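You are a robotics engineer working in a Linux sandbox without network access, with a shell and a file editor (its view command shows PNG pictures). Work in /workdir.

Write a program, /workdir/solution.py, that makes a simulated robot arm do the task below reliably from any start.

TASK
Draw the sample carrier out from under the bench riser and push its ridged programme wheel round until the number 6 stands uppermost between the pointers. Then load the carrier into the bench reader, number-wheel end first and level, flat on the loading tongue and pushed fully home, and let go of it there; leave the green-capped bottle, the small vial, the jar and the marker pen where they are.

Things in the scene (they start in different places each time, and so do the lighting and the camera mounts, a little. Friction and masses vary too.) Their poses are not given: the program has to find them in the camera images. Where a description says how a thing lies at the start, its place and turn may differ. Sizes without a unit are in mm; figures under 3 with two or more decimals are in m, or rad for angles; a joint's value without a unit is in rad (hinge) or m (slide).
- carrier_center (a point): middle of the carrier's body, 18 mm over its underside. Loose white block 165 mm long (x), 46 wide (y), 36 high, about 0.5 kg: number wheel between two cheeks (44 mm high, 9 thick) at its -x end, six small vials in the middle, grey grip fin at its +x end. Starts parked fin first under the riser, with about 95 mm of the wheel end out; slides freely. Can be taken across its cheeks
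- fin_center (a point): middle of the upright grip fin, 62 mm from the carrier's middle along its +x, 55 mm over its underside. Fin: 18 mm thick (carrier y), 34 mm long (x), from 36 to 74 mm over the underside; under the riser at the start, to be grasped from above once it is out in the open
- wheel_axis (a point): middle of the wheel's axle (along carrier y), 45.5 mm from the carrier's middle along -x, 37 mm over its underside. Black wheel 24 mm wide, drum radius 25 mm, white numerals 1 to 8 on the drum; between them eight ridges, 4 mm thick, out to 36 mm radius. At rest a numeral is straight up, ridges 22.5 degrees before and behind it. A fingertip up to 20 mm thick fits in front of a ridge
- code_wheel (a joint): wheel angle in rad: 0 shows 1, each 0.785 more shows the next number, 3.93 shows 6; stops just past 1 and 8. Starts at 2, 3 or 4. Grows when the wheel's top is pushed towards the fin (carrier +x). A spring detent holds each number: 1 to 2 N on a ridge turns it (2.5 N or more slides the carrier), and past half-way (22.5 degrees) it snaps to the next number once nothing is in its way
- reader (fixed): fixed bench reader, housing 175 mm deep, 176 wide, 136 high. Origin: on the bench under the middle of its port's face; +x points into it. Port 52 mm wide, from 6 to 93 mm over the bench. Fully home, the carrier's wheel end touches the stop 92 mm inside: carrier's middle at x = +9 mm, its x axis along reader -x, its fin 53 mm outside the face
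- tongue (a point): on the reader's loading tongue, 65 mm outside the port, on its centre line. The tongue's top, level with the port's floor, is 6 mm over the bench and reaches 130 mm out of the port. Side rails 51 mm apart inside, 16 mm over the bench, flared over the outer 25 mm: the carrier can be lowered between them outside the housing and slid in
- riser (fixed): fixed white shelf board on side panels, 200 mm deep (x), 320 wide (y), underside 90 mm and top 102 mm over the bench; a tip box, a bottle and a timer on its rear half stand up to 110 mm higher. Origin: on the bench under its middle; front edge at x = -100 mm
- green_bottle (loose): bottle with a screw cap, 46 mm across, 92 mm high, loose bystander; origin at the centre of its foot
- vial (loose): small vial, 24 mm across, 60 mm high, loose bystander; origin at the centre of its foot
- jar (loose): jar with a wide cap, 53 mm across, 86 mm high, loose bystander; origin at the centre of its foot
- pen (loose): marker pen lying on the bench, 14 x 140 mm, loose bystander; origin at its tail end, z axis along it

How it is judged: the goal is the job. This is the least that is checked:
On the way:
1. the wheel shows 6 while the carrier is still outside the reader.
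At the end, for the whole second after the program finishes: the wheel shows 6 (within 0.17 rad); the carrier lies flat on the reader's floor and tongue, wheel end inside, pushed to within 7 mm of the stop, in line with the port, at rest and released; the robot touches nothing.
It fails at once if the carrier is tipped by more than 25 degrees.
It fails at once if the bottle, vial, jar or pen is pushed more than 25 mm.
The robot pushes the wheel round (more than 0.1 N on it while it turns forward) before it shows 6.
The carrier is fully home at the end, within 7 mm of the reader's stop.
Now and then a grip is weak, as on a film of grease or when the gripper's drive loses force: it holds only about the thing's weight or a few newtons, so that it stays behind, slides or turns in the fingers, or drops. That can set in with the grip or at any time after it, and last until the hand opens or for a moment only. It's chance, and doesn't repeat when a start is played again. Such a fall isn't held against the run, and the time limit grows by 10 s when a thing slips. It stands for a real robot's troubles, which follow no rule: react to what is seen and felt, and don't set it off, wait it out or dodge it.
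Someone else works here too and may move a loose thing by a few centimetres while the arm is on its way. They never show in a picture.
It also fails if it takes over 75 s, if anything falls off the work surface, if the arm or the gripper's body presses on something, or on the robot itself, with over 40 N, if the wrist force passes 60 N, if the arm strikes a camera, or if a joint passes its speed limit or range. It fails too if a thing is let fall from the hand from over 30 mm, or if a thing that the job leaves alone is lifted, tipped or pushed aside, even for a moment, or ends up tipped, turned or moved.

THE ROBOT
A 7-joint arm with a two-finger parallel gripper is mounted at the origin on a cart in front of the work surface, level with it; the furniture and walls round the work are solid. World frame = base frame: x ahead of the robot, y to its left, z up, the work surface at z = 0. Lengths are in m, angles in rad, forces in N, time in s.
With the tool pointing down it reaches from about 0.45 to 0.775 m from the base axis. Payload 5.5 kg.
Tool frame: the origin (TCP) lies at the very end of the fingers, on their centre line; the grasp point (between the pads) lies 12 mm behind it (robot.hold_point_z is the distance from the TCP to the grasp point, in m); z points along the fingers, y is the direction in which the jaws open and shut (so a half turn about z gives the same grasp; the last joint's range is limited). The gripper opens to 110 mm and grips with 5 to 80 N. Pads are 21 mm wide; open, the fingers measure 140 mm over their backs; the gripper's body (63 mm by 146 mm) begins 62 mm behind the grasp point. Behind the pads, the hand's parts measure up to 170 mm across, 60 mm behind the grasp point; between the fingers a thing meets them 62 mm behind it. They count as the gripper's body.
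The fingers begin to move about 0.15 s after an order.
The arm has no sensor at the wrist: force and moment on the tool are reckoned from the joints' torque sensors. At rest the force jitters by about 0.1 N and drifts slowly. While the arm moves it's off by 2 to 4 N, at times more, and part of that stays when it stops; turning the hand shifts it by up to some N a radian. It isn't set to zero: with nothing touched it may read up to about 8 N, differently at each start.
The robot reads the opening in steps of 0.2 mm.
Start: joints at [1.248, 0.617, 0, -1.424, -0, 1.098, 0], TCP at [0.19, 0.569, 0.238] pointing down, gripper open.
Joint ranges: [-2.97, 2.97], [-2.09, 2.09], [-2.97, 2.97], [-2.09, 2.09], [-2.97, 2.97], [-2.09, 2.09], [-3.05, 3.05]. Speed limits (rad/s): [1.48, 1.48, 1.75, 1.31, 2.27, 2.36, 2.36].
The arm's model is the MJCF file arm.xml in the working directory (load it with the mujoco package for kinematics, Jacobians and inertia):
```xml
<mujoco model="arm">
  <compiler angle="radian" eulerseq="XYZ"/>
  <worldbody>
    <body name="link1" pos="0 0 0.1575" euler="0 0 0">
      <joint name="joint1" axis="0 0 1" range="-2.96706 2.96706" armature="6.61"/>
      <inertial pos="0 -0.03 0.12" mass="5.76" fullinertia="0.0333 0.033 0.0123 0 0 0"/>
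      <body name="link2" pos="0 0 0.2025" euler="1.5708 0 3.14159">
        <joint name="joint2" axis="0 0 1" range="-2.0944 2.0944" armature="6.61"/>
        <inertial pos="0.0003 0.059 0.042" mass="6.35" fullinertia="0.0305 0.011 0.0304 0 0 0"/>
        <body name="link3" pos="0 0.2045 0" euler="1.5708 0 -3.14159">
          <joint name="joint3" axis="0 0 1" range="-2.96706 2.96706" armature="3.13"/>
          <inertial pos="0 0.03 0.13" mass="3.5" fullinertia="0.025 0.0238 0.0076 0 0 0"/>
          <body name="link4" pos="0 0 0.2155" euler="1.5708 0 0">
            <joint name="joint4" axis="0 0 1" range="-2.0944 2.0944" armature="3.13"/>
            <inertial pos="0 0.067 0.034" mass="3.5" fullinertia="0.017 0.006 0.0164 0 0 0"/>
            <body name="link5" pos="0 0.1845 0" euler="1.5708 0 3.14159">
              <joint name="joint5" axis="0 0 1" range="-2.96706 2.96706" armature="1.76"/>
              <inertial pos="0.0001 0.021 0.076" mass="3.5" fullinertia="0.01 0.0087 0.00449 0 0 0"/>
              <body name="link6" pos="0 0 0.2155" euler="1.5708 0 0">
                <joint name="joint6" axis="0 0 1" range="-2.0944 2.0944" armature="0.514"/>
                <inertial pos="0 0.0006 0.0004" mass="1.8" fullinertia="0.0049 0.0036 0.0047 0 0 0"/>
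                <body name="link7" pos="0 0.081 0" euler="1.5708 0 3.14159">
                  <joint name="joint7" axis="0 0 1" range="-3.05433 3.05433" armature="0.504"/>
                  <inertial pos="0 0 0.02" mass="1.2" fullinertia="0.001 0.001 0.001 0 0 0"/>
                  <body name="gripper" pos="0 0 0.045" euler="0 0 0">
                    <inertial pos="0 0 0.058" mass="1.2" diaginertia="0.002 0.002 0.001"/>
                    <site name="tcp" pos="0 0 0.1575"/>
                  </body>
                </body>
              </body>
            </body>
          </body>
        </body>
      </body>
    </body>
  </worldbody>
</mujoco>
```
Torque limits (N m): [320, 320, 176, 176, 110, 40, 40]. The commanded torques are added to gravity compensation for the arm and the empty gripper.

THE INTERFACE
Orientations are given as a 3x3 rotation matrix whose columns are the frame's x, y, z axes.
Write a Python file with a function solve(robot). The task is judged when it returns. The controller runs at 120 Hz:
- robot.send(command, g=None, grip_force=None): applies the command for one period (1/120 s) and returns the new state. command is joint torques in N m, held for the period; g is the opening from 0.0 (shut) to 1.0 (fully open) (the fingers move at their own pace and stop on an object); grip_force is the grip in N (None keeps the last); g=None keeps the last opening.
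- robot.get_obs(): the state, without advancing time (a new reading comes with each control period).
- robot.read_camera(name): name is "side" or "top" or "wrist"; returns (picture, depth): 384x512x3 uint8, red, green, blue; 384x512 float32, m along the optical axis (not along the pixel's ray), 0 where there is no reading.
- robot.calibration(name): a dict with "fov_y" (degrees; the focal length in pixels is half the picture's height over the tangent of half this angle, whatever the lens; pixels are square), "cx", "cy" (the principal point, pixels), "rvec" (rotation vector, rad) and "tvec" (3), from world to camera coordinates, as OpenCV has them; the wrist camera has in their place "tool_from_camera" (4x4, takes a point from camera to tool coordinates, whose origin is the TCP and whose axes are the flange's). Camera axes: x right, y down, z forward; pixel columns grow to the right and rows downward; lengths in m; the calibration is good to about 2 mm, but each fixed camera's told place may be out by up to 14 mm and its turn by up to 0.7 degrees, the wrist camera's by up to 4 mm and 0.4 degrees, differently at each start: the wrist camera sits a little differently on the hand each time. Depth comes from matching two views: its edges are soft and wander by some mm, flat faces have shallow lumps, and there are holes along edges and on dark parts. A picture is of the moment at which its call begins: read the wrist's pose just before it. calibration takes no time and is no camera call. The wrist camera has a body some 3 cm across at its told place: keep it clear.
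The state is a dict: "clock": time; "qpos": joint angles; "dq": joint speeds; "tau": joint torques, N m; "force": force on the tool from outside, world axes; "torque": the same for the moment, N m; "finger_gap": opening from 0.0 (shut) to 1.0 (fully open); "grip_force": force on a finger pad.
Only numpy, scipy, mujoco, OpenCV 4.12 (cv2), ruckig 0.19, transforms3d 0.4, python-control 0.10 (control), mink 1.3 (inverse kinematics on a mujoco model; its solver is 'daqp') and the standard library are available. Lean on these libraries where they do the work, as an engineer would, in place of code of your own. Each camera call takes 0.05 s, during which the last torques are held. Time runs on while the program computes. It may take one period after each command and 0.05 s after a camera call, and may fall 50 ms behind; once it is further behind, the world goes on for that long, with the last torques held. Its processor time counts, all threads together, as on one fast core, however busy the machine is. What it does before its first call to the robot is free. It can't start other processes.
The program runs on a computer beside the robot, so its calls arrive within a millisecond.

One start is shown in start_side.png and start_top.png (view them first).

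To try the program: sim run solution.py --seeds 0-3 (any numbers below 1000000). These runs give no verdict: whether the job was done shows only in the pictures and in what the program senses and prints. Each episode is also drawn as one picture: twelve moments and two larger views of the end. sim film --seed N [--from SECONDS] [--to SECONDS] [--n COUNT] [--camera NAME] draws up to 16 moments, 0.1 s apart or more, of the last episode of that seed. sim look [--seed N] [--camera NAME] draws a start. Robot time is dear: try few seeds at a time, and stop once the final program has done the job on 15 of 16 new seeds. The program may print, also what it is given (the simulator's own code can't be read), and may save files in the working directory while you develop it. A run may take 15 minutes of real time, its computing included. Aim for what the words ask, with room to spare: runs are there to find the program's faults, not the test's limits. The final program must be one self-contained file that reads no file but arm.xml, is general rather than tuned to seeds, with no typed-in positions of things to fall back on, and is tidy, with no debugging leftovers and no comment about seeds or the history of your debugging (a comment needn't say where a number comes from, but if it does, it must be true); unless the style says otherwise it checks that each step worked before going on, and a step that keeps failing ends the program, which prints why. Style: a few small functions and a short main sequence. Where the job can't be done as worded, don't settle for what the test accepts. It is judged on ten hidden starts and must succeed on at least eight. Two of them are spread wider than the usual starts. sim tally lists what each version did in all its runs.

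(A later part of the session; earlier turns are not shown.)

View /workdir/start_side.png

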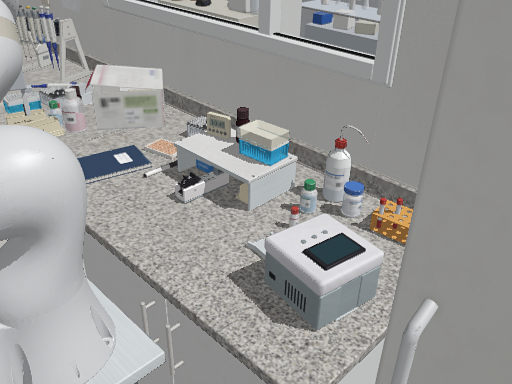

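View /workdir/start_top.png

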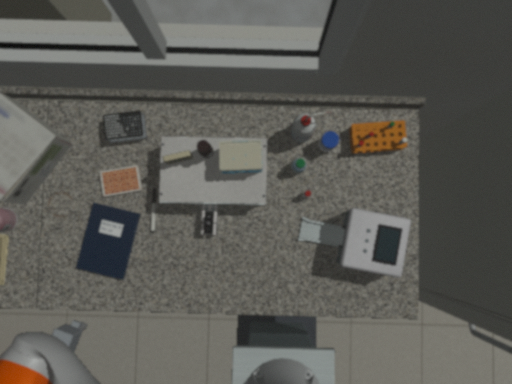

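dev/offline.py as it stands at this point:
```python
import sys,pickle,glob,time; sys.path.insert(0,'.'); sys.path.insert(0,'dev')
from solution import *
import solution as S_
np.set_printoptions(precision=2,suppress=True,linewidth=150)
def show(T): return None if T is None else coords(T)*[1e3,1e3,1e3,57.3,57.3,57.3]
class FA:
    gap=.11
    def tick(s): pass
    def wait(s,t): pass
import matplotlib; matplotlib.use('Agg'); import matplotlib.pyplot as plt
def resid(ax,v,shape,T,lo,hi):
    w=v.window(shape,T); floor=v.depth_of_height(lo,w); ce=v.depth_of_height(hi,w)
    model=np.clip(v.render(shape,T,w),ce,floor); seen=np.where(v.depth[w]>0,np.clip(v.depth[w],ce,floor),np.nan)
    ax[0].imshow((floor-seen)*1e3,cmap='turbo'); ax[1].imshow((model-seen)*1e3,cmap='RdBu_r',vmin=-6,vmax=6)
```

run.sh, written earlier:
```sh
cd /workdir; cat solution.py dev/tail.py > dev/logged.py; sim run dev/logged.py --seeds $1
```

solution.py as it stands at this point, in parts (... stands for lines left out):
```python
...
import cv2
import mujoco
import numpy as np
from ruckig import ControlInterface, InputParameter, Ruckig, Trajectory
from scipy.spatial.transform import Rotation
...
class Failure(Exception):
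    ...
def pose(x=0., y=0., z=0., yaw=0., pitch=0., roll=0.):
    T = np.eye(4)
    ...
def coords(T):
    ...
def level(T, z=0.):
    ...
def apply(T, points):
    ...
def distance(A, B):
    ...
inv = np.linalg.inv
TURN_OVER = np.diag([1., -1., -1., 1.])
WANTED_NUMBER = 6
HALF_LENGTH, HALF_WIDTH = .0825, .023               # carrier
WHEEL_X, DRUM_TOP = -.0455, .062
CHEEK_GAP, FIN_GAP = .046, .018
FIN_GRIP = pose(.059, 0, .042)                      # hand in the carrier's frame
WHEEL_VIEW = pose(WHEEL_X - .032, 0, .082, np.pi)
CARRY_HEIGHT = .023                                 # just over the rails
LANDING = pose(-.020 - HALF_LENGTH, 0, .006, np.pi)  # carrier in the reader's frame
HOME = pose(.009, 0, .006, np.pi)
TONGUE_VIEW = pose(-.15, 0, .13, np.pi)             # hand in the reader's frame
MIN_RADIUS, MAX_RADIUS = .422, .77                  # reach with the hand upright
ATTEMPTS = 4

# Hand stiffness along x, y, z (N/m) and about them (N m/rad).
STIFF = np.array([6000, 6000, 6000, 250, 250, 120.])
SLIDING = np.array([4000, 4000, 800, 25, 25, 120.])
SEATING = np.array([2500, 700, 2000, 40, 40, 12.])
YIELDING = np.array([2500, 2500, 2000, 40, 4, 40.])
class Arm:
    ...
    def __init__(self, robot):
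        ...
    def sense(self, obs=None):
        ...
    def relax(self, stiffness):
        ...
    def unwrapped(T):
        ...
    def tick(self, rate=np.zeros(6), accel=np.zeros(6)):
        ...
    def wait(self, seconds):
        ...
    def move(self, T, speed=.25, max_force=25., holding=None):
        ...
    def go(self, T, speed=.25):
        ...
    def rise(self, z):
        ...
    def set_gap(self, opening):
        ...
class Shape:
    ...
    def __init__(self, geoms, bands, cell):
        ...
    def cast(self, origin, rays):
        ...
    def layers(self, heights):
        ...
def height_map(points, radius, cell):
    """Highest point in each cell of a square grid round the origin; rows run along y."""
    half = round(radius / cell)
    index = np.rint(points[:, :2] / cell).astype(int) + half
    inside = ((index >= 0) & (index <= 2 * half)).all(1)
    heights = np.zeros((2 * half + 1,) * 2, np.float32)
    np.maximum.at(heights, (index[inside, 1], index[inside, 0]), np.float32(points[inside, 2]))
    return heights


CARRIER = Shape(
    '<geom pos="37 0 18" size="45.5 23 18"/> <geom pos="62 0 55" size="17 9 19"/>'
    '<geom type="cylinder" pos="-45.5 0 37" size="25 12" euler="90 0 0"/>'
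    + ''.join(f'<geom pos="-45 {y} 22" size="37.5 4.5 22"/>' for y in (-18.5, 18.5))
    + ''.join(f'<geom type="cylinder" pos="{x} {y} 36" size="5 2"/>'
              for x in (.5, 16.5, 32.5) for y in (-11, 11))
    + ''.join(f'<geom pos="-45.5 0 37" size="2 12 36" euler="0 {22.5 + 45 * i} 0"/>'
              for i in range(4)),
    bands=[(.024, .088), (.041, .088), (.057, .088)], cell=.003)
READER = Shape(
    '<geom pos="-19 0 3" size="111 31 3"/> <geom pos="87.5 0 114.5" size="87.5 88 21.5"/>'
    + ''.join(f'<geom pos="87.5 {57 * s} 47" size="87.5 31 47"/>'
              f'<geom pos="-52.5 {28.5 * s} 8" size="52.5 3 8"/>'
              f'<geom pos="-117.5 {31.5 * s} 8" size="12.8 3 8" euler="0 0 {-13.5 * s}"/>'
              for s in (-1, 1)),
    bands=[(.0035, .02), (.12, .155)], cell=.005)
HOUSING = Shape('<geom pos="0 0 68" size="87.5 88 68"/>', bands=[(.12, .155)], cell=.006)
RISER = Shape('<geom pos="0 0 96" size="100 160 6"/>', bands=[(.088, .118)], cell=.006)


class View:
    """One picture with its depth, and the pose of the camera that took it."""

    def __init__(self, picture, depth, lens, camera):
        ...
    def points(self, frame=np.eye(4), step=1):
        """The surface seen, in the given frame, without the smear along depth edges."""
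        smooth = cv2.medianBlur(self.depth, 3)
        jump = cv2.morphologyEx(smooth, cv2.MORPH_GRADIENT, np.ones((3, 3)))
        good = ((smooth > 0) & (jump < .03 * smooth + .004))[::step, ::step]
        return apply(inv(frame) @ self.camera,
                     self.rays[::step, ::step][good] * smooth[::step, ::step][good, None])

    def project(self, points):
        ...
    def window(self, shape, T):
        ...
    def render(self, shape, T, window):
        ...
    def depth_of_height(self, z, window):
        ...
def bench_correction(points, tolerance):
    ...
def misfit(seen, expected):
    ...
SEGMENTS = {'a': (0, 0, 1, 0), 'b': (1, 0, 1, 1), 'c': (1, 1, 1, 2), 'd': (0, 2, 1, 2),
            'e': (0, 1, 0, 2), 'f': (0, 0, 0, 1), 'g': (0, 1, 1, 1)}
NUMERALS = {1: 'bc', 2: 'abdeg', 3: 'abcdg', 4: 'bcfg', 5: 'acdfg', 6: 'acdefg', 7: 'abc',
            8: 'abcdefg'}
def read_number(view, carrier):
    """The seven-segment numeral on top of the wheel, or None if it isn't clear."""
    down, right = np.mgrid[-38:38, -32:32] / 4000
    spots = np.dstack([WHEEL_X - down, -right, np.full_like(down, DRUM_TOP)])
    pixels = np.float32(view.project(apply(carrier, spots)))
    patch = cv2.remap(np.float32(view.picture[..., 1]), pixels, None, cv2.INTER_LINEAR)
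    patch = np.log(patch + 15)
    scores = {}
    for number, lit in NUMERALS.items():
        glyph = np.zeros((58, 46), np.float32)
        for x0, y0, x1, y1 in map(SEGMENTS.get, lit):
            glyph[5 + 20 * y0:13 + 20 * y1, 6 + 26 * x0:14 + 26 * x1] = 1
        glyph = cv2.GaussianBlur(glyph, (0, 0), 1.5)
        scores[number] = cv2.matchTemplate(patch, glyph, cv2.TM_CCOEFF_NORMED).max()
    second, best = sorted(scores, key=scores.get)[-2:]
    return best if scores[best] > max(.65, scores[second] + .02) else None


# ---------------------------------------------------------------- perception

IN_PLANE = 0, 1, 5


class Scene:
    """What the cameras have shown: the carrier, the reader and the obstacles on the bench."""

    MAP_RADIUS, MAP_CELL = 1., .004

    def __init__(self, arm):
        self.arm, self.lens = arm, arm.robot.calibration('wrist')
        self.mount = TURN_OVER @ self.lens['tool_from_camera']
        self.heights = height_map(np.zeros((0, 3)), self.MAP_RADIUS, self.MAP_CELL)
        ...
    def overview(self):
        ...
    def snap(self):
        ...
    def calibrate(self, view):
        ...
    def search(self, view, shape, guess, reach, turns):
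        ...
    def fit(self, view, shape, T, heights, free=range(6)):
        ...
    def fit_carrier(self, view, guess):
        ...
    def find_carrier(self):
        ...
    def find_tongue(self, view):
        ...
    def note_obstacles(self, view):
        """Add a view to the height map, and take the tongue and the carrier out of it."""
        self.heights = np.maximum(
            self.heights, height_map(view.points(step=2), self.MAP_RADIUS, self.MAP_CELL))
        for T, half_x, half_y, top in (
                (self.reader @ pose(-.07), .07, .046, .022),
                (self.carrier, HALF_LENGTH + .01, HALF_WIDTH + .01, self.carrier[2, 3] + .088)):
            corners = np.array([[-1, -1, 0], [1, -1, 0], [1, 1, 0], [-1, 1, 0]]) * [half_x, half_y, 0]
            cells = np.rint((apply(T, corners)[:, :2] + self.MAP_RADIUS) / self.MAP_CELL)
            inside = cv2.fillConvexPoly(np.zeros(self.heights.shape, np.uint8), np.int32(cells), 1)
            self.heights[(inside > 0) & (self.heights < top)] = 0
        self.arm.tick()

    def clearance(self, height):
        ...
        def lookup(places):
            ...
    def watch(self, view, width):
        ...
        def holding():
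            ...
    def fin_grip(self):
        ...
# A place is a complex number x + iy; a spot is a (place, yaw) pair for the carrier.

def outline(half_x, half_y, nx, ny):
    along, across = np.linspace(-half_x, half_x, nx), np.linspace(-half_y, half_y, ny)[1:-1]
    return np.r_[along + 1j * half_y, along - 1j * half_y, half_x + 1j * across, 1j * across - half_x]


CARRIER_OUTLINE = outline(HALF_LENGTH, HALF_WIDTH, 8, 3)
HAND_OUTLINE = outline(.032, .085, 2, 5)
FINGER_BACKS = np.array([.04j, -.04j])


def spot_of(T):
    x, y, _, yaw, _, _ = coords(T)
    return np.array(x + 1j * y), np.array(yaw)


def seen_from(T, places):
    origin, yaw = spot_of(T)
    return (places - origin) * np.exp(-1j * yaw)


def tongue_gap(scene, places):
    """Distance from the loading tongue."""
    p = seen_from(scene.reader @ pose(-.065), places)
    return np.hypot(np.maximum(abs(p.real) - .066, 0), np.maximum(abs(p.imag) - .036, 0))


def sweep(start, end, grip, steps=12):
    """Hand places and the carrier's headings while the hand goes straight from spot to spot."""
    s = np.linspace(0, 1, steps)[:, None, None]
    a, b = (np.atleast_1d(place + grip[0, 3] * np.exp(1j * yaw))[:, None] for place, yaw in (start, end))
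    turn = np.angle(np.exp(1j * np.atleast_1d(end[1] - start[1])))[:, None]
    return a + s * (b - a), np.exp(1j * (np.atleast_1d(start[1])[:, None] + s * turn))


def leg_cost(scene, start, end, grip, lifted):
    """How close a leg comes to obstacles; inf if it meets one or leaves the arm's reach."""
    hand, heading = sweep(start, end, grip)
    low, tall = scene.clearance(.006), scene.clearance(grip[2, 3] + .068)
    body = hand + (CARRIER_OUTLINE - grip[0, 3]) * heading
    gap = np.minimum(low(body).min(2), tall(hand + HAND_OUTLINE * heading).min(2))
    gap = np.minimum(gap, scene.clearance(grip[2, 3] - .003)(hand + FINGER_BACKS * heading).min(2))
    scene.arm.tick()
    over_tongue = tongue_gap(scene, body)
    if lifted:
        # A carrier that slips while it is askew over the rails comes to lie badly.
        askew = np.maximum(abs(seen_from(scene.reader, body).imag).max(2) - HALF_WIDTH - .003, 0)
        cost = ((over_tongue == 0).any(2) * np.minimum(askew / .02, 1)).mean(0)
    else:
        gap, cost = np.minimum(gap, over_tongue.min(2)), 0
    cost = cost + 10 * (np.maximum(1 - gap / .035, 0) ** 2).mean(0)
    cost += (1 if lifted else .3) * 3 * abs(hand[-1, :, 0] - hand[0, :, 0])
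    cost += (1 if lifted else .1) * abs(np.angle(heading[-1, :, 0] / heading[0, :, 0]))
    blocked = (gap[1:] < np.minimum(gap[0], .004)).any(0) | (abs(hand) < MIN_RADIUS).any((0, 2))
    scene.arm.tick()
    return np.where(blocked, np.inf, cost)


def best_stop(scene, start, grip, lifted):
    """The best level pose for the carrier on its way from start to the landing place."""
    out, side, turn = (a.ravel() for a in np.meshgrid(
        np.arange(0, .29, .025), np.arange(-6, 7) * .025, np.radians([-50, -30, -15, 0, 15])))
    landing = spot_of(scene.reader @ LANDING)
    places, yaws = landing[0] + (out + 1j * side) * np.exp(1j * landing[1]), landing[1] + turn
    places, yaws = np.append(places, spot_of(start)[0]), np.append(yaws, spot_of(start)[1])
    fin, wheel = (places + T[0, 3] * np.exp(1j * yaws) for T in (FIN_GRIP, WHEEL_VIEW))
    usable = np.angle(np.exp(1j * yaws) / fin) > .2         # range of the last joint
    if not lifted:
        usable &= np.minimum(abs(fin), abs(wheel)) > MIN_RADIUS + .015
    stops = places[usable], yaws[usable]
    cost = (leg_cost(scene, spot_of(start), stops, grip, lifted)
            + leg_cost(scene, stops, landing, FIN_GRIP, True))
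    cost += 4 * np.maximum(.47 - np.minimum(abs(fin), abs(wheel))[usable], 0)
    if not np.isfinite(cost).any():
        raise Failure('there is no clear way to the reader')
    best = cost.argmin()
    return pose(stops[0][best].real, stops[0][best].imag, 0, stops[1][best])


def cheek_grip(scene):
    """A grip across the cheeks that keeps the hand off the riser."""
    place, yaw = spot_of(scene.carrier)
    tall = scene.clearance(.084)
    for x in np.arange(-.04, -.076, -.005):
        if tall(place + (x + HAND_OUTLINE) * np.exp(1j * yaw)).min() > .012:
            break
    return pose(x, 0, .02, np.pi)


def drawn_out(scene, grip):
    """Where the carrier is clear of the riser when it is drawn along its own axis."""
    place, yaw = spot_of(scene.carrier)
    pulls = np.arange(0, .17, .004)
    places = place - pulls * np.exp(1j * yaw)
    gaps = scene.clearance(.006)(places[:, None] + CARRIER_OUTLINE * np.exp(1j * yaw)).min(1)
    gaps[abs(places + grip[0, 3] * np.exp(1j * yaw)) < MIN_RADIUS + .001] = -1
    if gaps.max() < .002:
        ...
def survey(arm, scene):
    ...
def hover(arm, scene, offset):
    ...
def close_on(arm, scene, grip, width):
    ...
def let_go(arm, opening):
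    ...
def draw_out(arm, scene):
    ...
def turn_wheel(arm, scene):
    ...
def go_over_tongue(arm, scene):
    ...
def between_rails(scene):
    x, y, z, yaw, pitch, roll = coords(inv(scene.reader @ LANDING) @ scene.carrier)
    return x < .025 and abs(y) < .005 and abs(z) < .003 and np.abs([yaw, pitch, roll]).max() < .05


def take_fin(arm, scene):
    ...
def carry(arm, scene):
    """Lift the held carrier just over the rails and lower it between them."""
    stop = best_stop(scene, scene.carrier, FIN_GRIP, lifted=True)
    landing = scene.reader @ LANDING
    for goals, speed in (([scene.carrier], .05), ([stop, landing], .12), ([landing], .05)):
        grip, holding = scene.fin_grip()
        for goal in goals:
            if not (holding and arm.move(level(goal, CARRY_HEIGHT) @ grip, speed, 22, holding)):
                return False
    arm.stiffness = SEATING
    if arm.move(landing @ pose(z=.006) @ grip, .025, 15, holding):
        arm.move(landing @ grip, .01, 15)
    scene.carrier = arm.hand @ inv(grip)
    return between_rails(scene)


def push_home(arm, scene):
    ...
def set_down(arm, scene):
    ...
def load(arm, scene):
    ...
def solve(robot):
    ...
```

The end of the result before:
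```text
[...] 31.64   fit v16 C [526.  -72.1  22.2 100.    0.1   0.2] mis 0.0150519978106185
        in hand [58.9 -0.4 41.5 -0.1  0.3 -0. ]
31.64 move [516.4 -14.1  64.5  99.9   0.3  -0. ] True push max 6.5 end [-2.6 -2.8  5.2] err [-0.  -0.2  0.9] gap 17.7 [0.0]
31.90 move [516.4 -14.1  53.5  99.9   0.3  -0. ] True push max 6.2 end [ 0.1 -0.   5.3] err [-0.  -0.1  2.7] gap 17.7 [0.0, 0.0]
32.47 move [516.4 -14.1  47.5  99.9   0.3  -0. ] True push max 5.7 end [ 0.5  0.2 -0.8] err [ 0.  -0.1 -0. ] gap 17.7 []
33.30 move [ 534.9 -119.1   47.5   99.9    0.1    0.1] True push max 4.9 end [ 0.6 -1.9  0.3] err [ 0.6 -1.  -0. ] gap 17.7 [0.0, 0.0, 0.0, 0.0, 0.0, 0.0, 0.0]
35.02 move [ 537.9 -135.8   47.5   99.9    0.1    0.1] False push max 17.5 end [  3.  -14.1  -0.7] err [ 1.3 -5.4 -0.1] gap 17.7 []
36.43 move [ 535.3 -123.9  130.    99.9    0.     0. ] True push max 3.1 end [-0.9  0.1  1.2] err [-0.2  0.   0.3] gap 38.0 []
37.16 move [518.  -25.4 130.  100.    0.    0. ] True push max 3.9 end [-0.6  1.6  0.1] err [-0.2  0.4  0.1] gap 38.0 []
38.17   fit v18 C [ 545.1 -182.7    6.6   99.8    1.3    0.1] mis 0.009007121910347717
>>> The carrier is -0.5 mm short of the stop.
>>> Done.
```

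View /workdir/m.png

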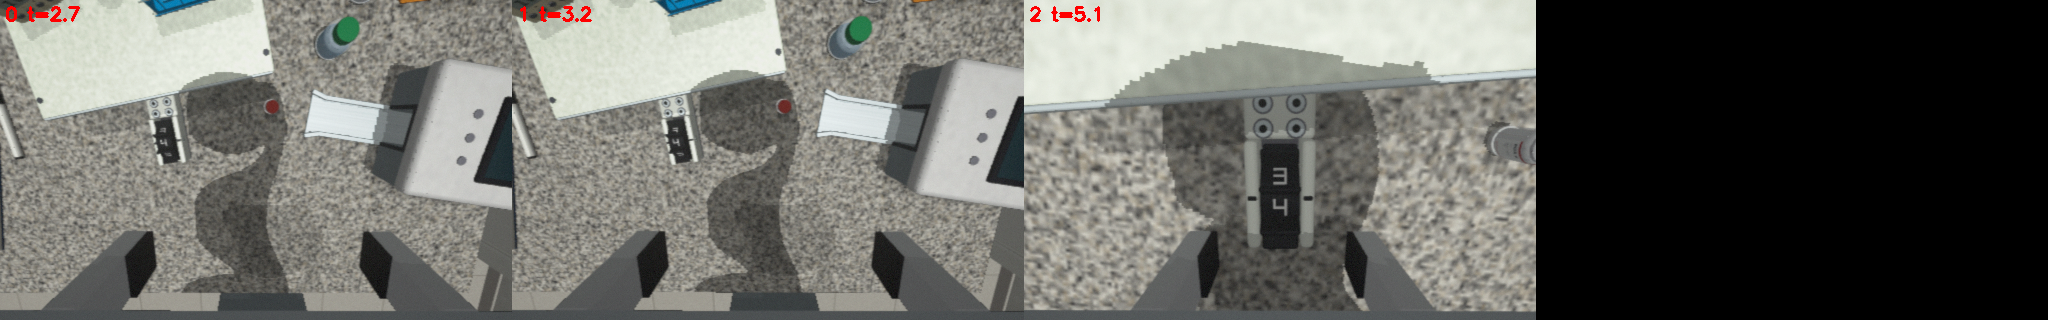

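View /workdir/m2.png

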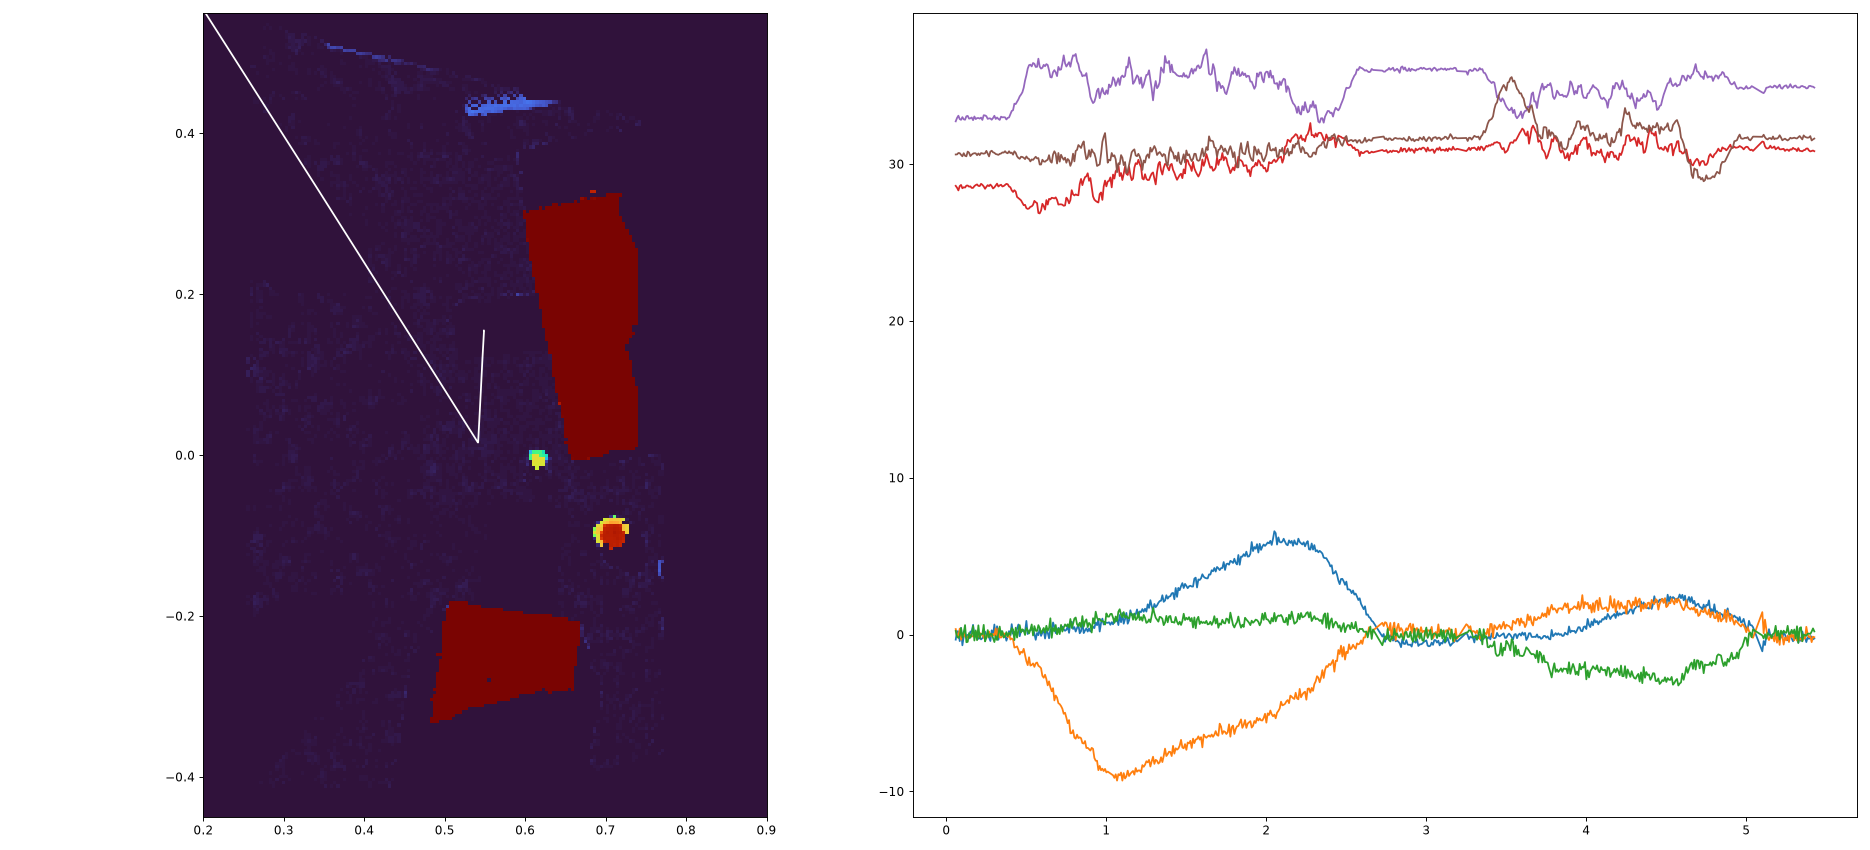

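```bash
cd /workdir; cat > dev/o2.py <<'E'
from offline import *
R=pickle.load(open('data/run_2249359.pkl','rb'))
rd=[f for f in R['fits'] if not f[1]][-1]; T=rd[3]
fig,ax=plt.subplots(2,2,figsize=(20,14))
for k,i in enumerate((0,rd[0])):
    v=R['views'][i]; cam=[f for f in R['fits'] if f[0]==i][0][4]; V=View(v[0],v[1],R['lens'],cam); P=V.points(T)*1e3
    P=P[(abs(P[:,0])<60)&(abs(P[:,1])<120)&(P[:,2]<150)]
    ax[0,k].scatter(P[:,0],P[:,2],s=2,c=abs(P[:,1])); ax[1,k].scatter(P[:,1],P[:,0],s=2,c=P[:,2],cmap='turbo'); ax[0,k].grid(); ax[1,k].grid()
plt.tight_layout(); plt.savefig('m.png',dpi=80)
E
python dev/o2.py
```

View /workdir/m.png

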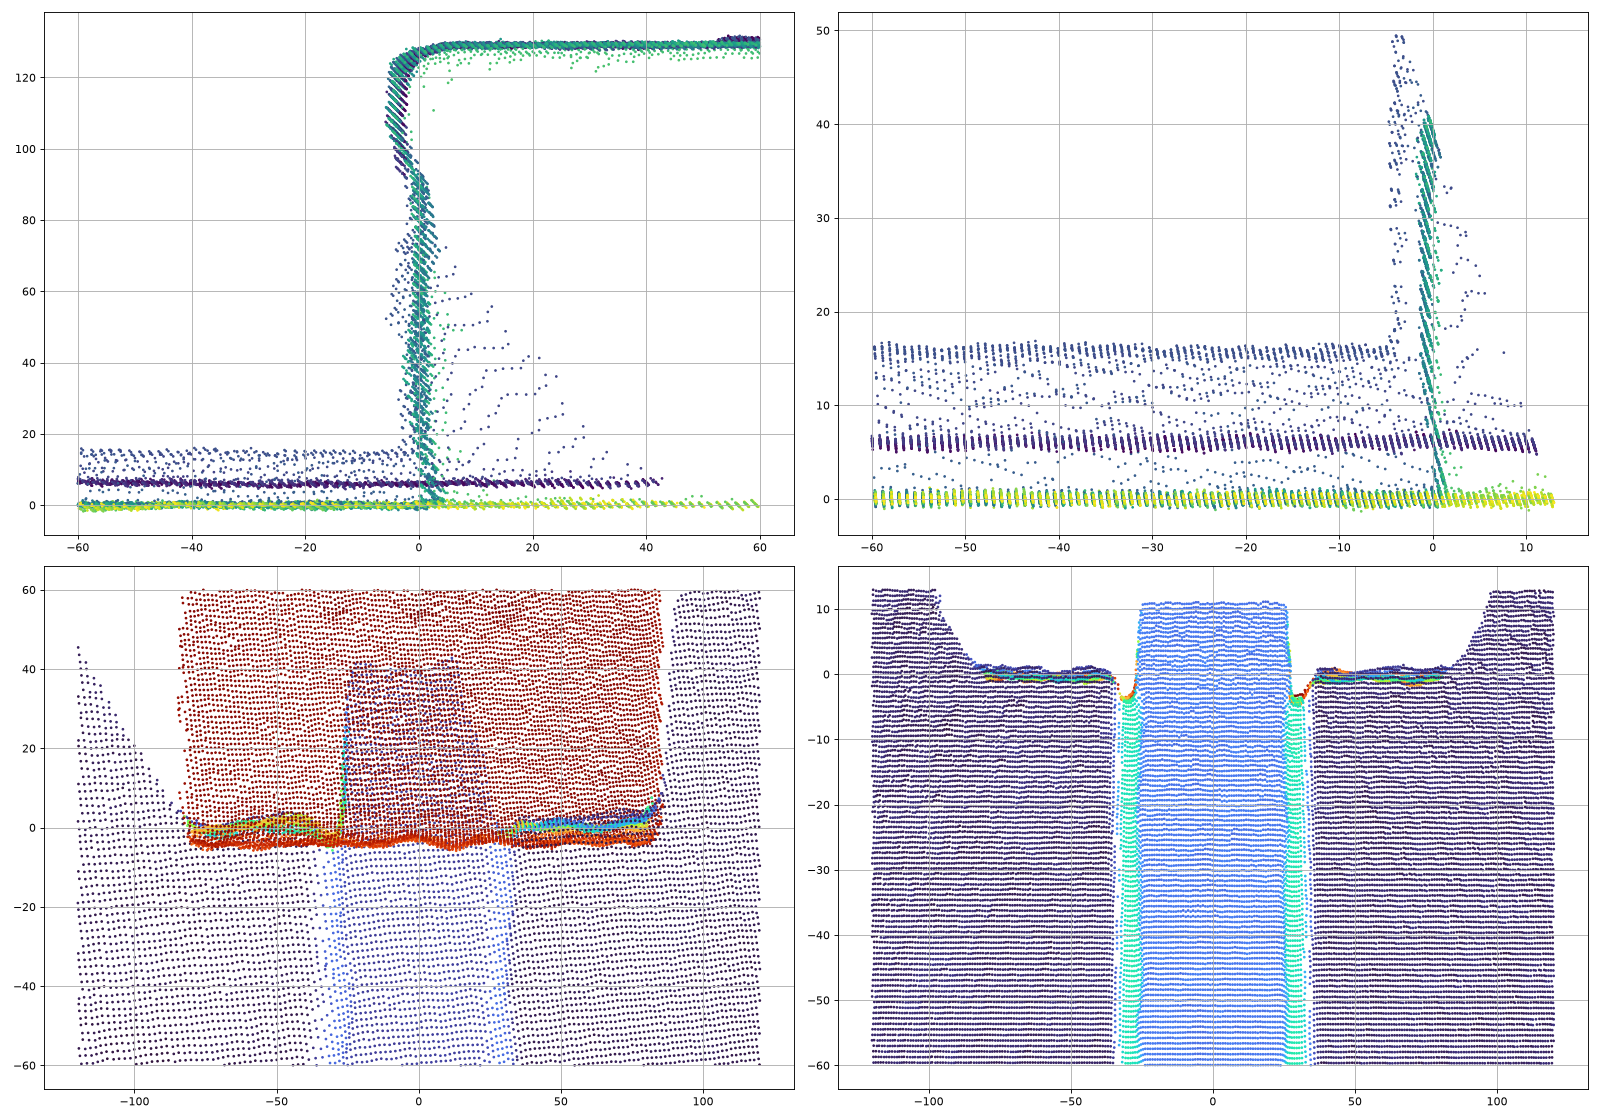

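```bash
cd /workdir; cat > dev/ed.py <<'E'
s=open('solution.py').read()
def rep(a,b):
    global s
    assert s.count(a)>=1,a
    s=s.replace(a,b)
def between(a,b,new):
    global s
    i=s.index(a); j=s.index(b,i); s=s[:i]+new+s[j:]
def save(): open('solution.py','w').write(s)
E
python - <<'E'
exec(open('dev/ed.py').read())
rep("(.12, .155)","(.116, .15)"); rep("(.088, .118)","(.088, .116)")
rep("LANDING = pose(-.020 - HALF_LENGTH, 0, .006, np.pi)  # carrier in the reader's frame\nHOME = pose(.009, 0, .006, np.pi)\n","HOME = pose(.009, 0, .006, np.pi)                   # carrier in the reader's frame\n")
between("        jump = cv2.morph","        return apply(inv(frame)",'''        nearest = cv2.erode(np.where(smooth > 0, smooth, 9), np.ones((5, 5)))
        jump = cv2.dilate(smooth, np.ones((3, 3))) - nearest
        good = ((smooth > 0) & (jump < .035 * smooth + .004))[::step, ::step]
''')
rep("MAP_RADIUS, MAP_CELL = 1., .004","MAP_RADIUS, MAP_CELL = .9, .003")
rep("height_map(view.points(step=2), self.MAP","height_map(view.points(), self.MAP")
rep("take the tongue and the carrier out","take the reader and the carrier out")
rep("                (self.reader @ pose(-.07), .07, .046, .022),\n","                (self.reader @ pose(-.07), .07, .046, .022),\n                (self.reader @ pose(.0875), .102, .102, .15),\n")
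between("def tongue_gap","def sweep",'''def box_gap(T, half_x, half_y, places):
    p = seen_from(T, places)
    return np.hypot(np.maximum(abs(p.real) - half_x, 0), np.maximum(abs(p.imag) - half_y, 0))


def housing_gap(scene, places):
    """Distance from the reader's housing. It counts double, as its pose is well known."""
    return 2 * box_gap(scene.reader @ pose(.0875), .0915, .091, places)


''')
between("def leg_cost","def cheek_grip",'''def leg_cost(scene, start, end, grip, lifted):
    """How long and how tight a leg is; inf if it meets an obstacle or leaves the arm's reach."""
    hand, heading = sweep(start, end, grip)
    body = hand + (CARRIER_OUTLINE - grip[0, 3]) * heading
    gap = np.inf
    for places, underside in ((body, .006), (hand + FINGER_BACKS * heading, grip[2, 3] - .003),
                              (hand + HAND_OUTLINE * heading, grip[2, 3] + .068)):
        nearest = np.minimum(scene.clearance(underside)(places), housing_gap(scene, places))
        gap = np.minimum(gap, nearest.min(2))
        scene.arm.tick()
    tongue_gap = box_gap(scene.reader @ pose(-.065), .066, .037, body).min(2)
    length = abs(hand[-1] - hand[0]) + abs(np.angle(heading[-1] / heading[0])) / 3
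    if lifted:
        # A carrier that slips while it is askew over the rails comes to lie badly.
        askew = abs(seen_from(scene.reader, body).imag).max(2) - HALF_WIDTH - .003
        cost = 3 * length[:, 0] + ((tongue_gap == 0) * np.clip(askew / .02, 0, 1)).mean(0)
    else:
        gap, cost = np.minimum(gap, tongue_gap), .6 * length[:, 0]
    cost += 10 * (np.maximum(1 - gap / ROOM, 0) ** 2).mean(0) + 10 * np.maximum(1 - gap / .012, 0).max(0)
    blocked = (gap[1:] < np.minimum(gap[0], .002)).any(0) | (abs(hand) < MIN_RADIUS).any((0, 2))
    return np.where(blocked, np.inf, cost)


def landing_pose(scene):
    """Where to lower the carrier between the rails: clear of the port and of what is behind."""
    low = scene.clearance(.006)

    def room(T):
        place, yaw = spot_of(T)
        body = place + CARRIER_OUTLINE * np.exp(1j * yaw)
        return min(low(body).min(), housing_gap(scene, body).min(), ROOM)
    return max((scene.reader @ pose(-HALF_LENGTH - gap, 0, HOME[2, 3], np.pi)
                for gap in np.arange(.006, .024, .002)), key=room)


def best_stop(scene, start, grip, lifted):
    """The best level pose for the carrier on its way from start to the landing pose."""
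    out, side, turn = (a.ravel() for a in np.meshgrid(
        np.arange(0, .29, .025), np.arange(-6, 7) * .025, np.radians([-50, -30, -15, 0, 15])))
    landing = spot_of(landing_pose(scene))
    places, yaws = landing[0] + (out + 1j * side) * np.exp(1j * landing[1]), landing[1] + turn
    places, yaws = np.append(places, spot_of(start)[0]), np.append(yaws, spot_of(start)[1])
    fin, wheel = (places + T[0, 3] * np.exp(1j * yaws) for T in (FIN_GRIP, WHEEL_VIEW))
    radius = abs(fin) if lifted else np.minimum(abs(fin), abs(wheel)) - .015
    last_joint = np.pi - np.angle(np.exp(1j * yaws) / fin)
    usable = (radius > MIN_RADIUS) & (last_joint < 2.9)
    stops = places[usable], yaws[usable]
    cost = (leg_cost(scene, spot_of(start), stops, grip, lifted)
            + leg_cost(scene, stops, landing, FIN_GRIP, True)
            + (0 if lifted else 4 * np.maximum(MIN_RADIUS + .035 - radius[usable], 0)))
    if not np.isfinite(cost).any():
        raise Failure('there is no clear way to the reader')
    best = cost.argmin()
    return pose(stops[0][best].real, stops[0][best].imag, 0, stops[1][best])


''')
rep("grip, steps=12):","grip, steps=16):")
rep("outline(HALF_LENGTH, HALF_WIDTH, 8, 3)","outline(HALF_LENGTH, HALF_WIDTH, 10, 5)")
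rep("FINGER_BACKS = np.array([.04j, -.04j])\n","FINGER_BACKS = np.array([.04j, -.04j])\nROOM = .035                                         # clearance that counts as ample\n")
rep('''    x, y, z, yaw, pitch, roll = coords(inv(scene.reader @ LANDING) @ scene.carrier)
    return x < .025 and''','''    x, y, z, yaw, pitch, roll = coords(inv(scene.reader @ HOME) @ scene.carrier)
    return x < .135 and''')
rep("landing = scene.reader @ LANDING","landing = landing_pose(scene)")
save()
E
cat > dev/plan.py <<'E'
from offline import *
fs=sys.argv[1:]; fig,axs=plt.subplots((len(fs)+2)//3,3,figsize=(22,7*((len(fs)+2)//3)),squeeze=False)
for f,ax in zip(fs,axs.ravel()):
    R=pickle.load(open(f,'rb'))
    class Rb:
        def calibration(s,n): return R['lens']
    a=FA(); a.robot=Rb(); sc=Scene(a); F=R['fits']
    sc.reader=F[0][3]
    for i,isC,_,T,cam in [x for x in F if x[1] and x[3] is not None][:2]:
        v=R['views'][i]
        class R2(Rb):
            def read_camera(s,n): return v[0],v[1]
        a.robot=R2(); a.gap=v[4]; sc.mount=R['views'][1][3]; a.hand=cam@inv(sc.mount); sc.carrier=T; sc.note_obstacles(sc.snap())
    ax.imshow((sc.heights+.02*(sc.heights>.006)).T,extent=[-.9015,.9015]*2,origin='lower',vmax=.1,cmap='turbo'); ax.axis([.5,-.3,.3,.8]); ax.set_title(f)
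    try:
        t=time.time(); g=cheek_grip(sc); c=drawn_out(sc,g); L=landing_pose(sc); st=best_stop(sc,c,g,False); via=best_stop(sc,st,FIN_GRIP,True); print(f,g[0,3],show(c),show(st),show(via),show(inv(sc.reader)@L),time.time()-t)
        for A,B,gr,col in ((sc.carrier,c,g,'w'),(c,st,g,'y'),(st,via,FIN_GRIP,'m'),(via,L,FIN_GRIP,'c')):
            h,hd=sweep(spot_of(A),spot_of(B),gr,6); b=(h+(np.array([1+1j,1-1j,-1-1j,-1+1j,1+1j]).real*HALF_LENGTH+1j*HALF_WIDTH*np.array([1,-1,-1,1,1])-gr[0,3])*hd)[:,0]
            ax.plot(b.imag.T,b.real.T,col,lw=.7)
    except Failure as e: print(f,e)
    p=apply(sc.reader,np.array([[0,.088,0],[0,-.088,0],[0,-.035,0],[-.13,-.035,0],[-.13,.035,0],[0,.035,0]])); ax.plot(p[:,1],p[:,0],'r')
plt.tight_layout(); plt.savefig('m.png',dpi=85)
E
python dev/plan.py data/run_2248889.pkl data/run_2249*.pkl data/run_2247457.pkl
```

View /workdir/m.png

```text
data/run_2248889.pkl -0.04 [509.67 150.64   0.     7.58   0.     0.  ] [452.63 -87.02   0.    81.35   0.     0.  ] [456.39 -62.3    0.    51.35   0.     0.  ] [-92.5    0.     6.   180.01   0.     0.  ] 0.13563203811645508
data/run_2249300.pkl -0.045 [481.31 263.09   0.    -4.44   0.     0.  ] [432.45 174.29   0.    94.64   0.     0.  ] [444.58  24.78   0.    94.64   0.     0.  ] [-104.5     0.      6.    180.01    0.      0.  ] 0.09828948974609375
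data/run_2249359.pkl -0.04 [484.2  234.44   0.     6.56   0.     0.  ] [500.04  75.74   0.   100.07   0.     0.  ] [526.26 -71.95   0.   100.07   0.     0.  ] [-104.5     0.      6.    180.01    0.      0.  ] 0.1126091480255127
data/run_2249465.pkl -0.04 [467.02 192.95   0.    -3.11   0.     0.  ] [448.15 184.73   0.    94.04   0.     0.  ] [483.63  36.86   0.    94.04   0.     0.  ] [-104.5     0.      6.    180.01    0.      0.  ] 0.10787463188171387
data/run_2247457.pkl -0.04 [500.81 138.02   0.    11.37   0.     0.  ] [444.7  120.32   0.    97.77   0.     0.  ] [464.95 -28.3    0.    97.77   0.     0.  ] [-104.5     0.      6.    180.01    0.      0.  ] 0.09815025329589844
```

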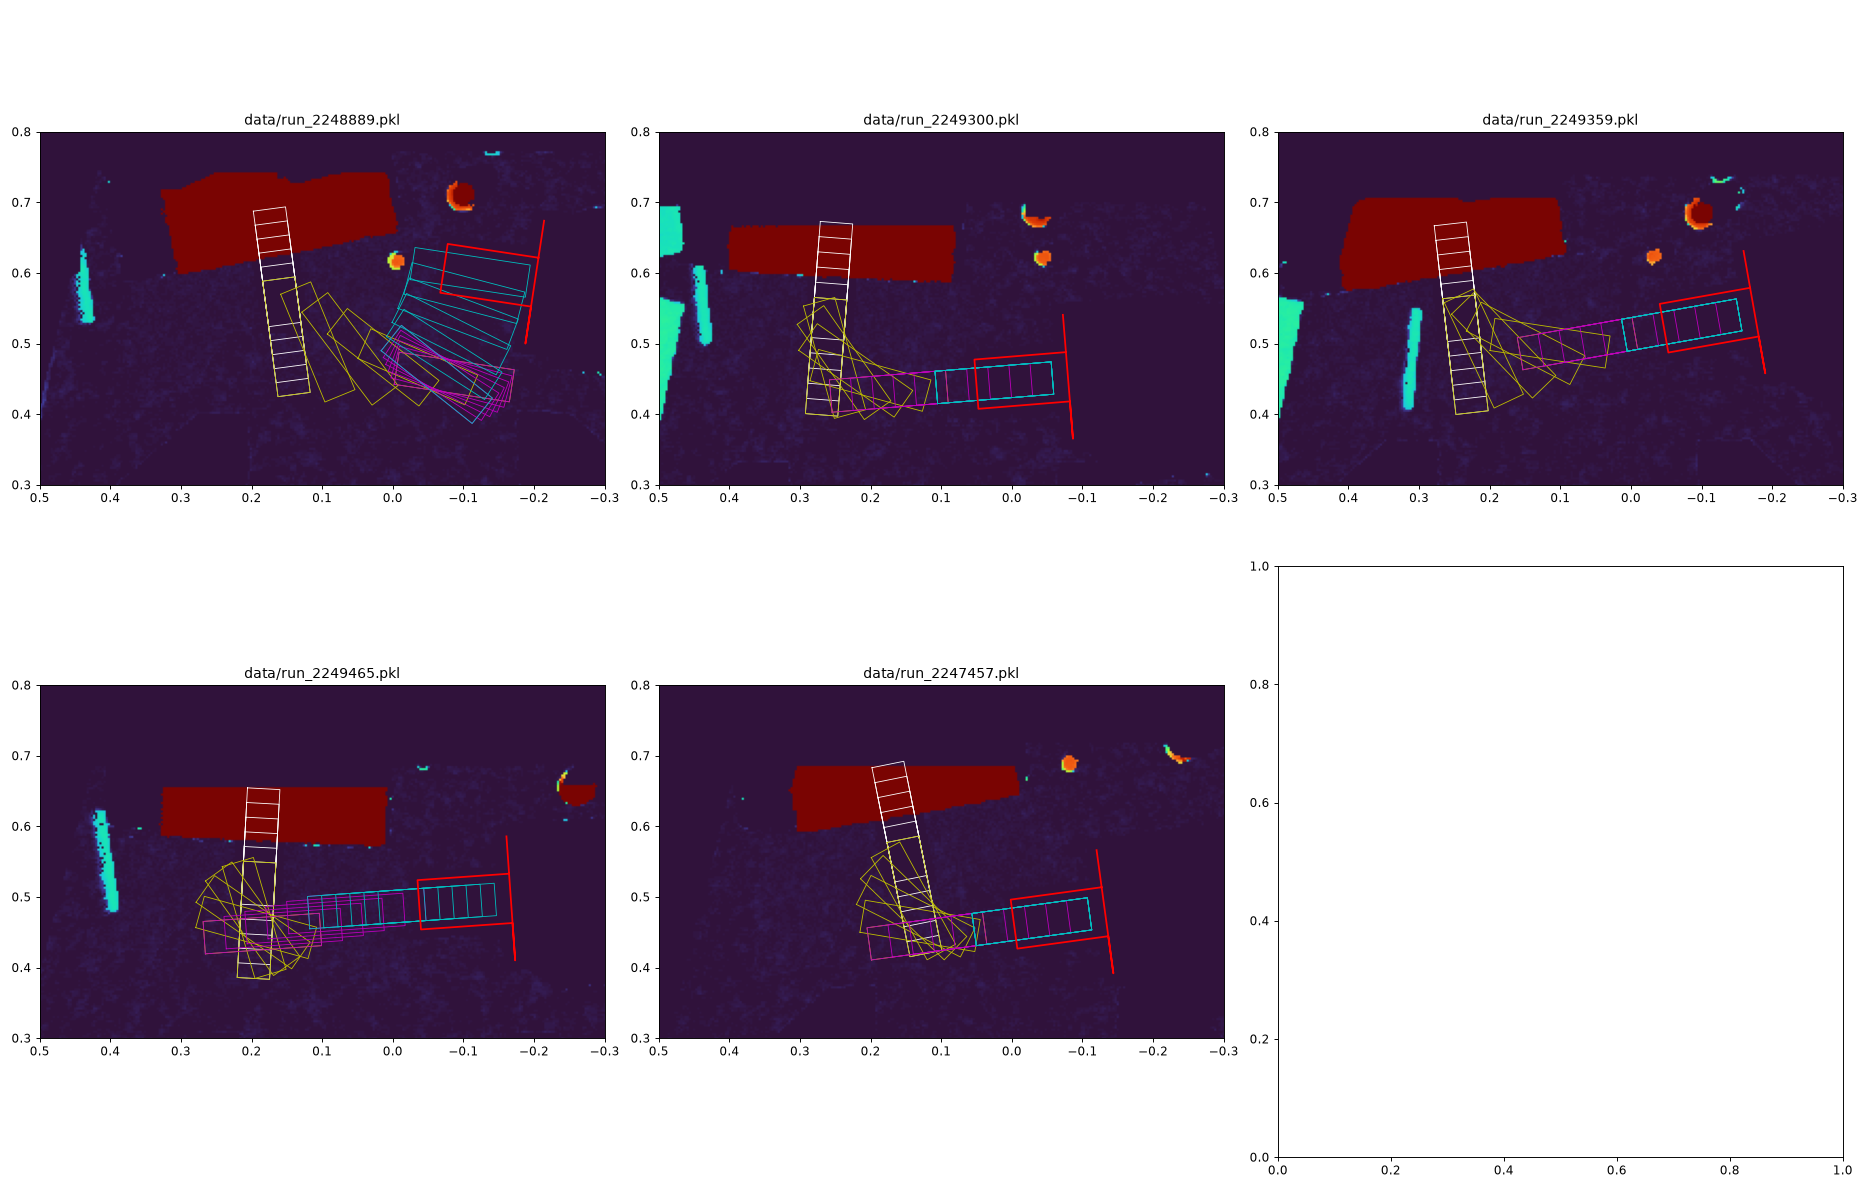

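```bash
cd /workdir; python - <<'E'
exec(open('dev/ed.py').read())
between("    length = abs(hand[-1]","    blocked =",'''    length = (abs(hand[-1] - hand[0]) + abs(np.angle(heading[-1] / heading[0])) / 5)[:, 0]
    if lifted:
        # A carrier that slips while it is askew over the rails comes to lie badly.
        askew = abs(seen_from(scene.reader, body).imag).max(2) - HALF_WIDTH - .003
        risk = 1 + 3 * (tongue_gap == 0) * np.clip(askew / .02, 0, 1)
    else:
        gap, risk = np.minimum(gap, tongue_gap), .2
    risk = risk + 15 * np.maximum(1 - gap / ROOM, 0) ** 2
    cost = length * risk.mean(0) + 3 * np.maximum(1 - gap / .014, 0).max(0)
''')
rep("else 4 * np.maximum(MIN","else 1.5 * np.maximum(MIN")
rep("(body, .006)","(body, LOW)"); rep("clearance(.006)","clearance(LOW)")
rep("ROOM = .035 ","LOW = .008                                          # anything higher is an obstacle\nROOM = .035 ")
save()
E
python dev/plan.py data/run_2248889.pkl data/run_2249*.pkl data/run_2247457.pkl; for s in 13 15 17 26; do bash dev/run.sh $s & sleep 2; done; wait
```

```text
data/run_2248889.pkl -0.04 [509.67 150.64   0.     7.58   0.     0.  ] [477.35 -90.78   0.    81.35   0.     0.  ] [477.35 -90.78   0.    81.35   0.     0.  ] [-92.5    0.     6.   180.01   0.     0.  ] 0.13539981842041016
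data/run_2249300.pkl -0.045 [481.31 263.09   0.    -4.44   0.     0.  ] [432.45 174.29   0.    94.64   0.     0.  ] [444.58  24.78   0.    94.64   0.     0.  ] [-104.5     0.      6.    180.01    0.      0.  ] 0.09701681137084961
data/run_2249359.pkl -0.04 [484.2  234.44   0.     6.56   0.     0.  ] [475.43  71.37   0.   100.07   0.     0.  ] [508.78  26.51   0.   100.07   0.     0.  ] [-104.5     0.      6.    180.01    0.      0.  ] 0.10701441764831543
data/run_2249465.pkl -0.04 [467.02 192.95   0.    -3.11   0.     0.  ] [446.4  209.67   0.    94.04   0.     0.  ] [483.63  36.86   0.    94.04   0.     0.  ] [-104.5     0.      6.    180.01    0.      0.  ] 0.10554862022399902
data/run_2247457.pkl -0.04 [500.81 138.02   0.    11.37   0.     0.  ] [444.7  120.32   0.    97.77   0.     0.  ] [464.95 -28.3    0.    97.77   0.     0.  ] [-104.5     0.      6.    180.01    0.      0.  ] 0.09813737869262695
seed 17: ran (33.8 s, 0.32 s of it while the program computed)
  peaks (forces smoothed over 0.04 s; joint_speed as a share of its limit): {'wrist_N': 17.23, 'joint_speed': 0.66}
  printed:
    The wheel shows 4
    The wheel shows 5
    The wheel shows 6
    The carrier is -0.9 mm short of the stop.
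    Done.
    data/run_2251010 t=32.5
seed 13: ran (34.86 s, 0.35 s of it while the program computed)
  peaks (forces smoothed over 0.04 s; joint_speed as a share of its limit): {'wrist_N': 17.04, 'joint_speed': 0.73}
  printed:
    The wheel shows 4
    The wheel shows 5
    The wheel shows 6
    The carrier is -0.8 mm short of the stop.
    Done.
    data/run_2251012 t=33.6
seed 17 drawn, picture: /workdir/pics/film_10_17.png
1 run
seed 13 drawn, picture: /workdir/pics/film_8_13.png
1 run
seed 26: ran (41.28 s, 0.33 s of it while the program computed)
  peaks (forces smoothed over 0.04 s; joint_speed as a share of its limit): {'wrist_N': 17.23, 'joint_speed': 0.6}
  printed:
    The wheel shows 2
    The wheel shows 3
    The wheel shows 4
    The wheel shows 5
    The wheel shows 6
    The carrier is -0.7 mm short of the stop.
    Done.
    data/run_2251270 t=40.0
seed 15: ran (38.82 s, 0.36 s of it while the program computed)
  peaks (forces smoothed over 0.04 s; joint_speed as a share of its limit): {'wrist_N': 17.26, 'joint_speed': 0.61}
  printed:
    The wheel shows 3
    The wheel shows 4
    The wheel shows 5
    The wheel shows 6
    The carrier is -1.0 mm short of the stop.
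    Done.
    data/run_2251287 t=37.5
seed 26 drawn, picture: /workdir/pics/film_11_26.png
1 run
seed 15 drawn, picture: /workdir/pics/film_9_15.png
1 run
```

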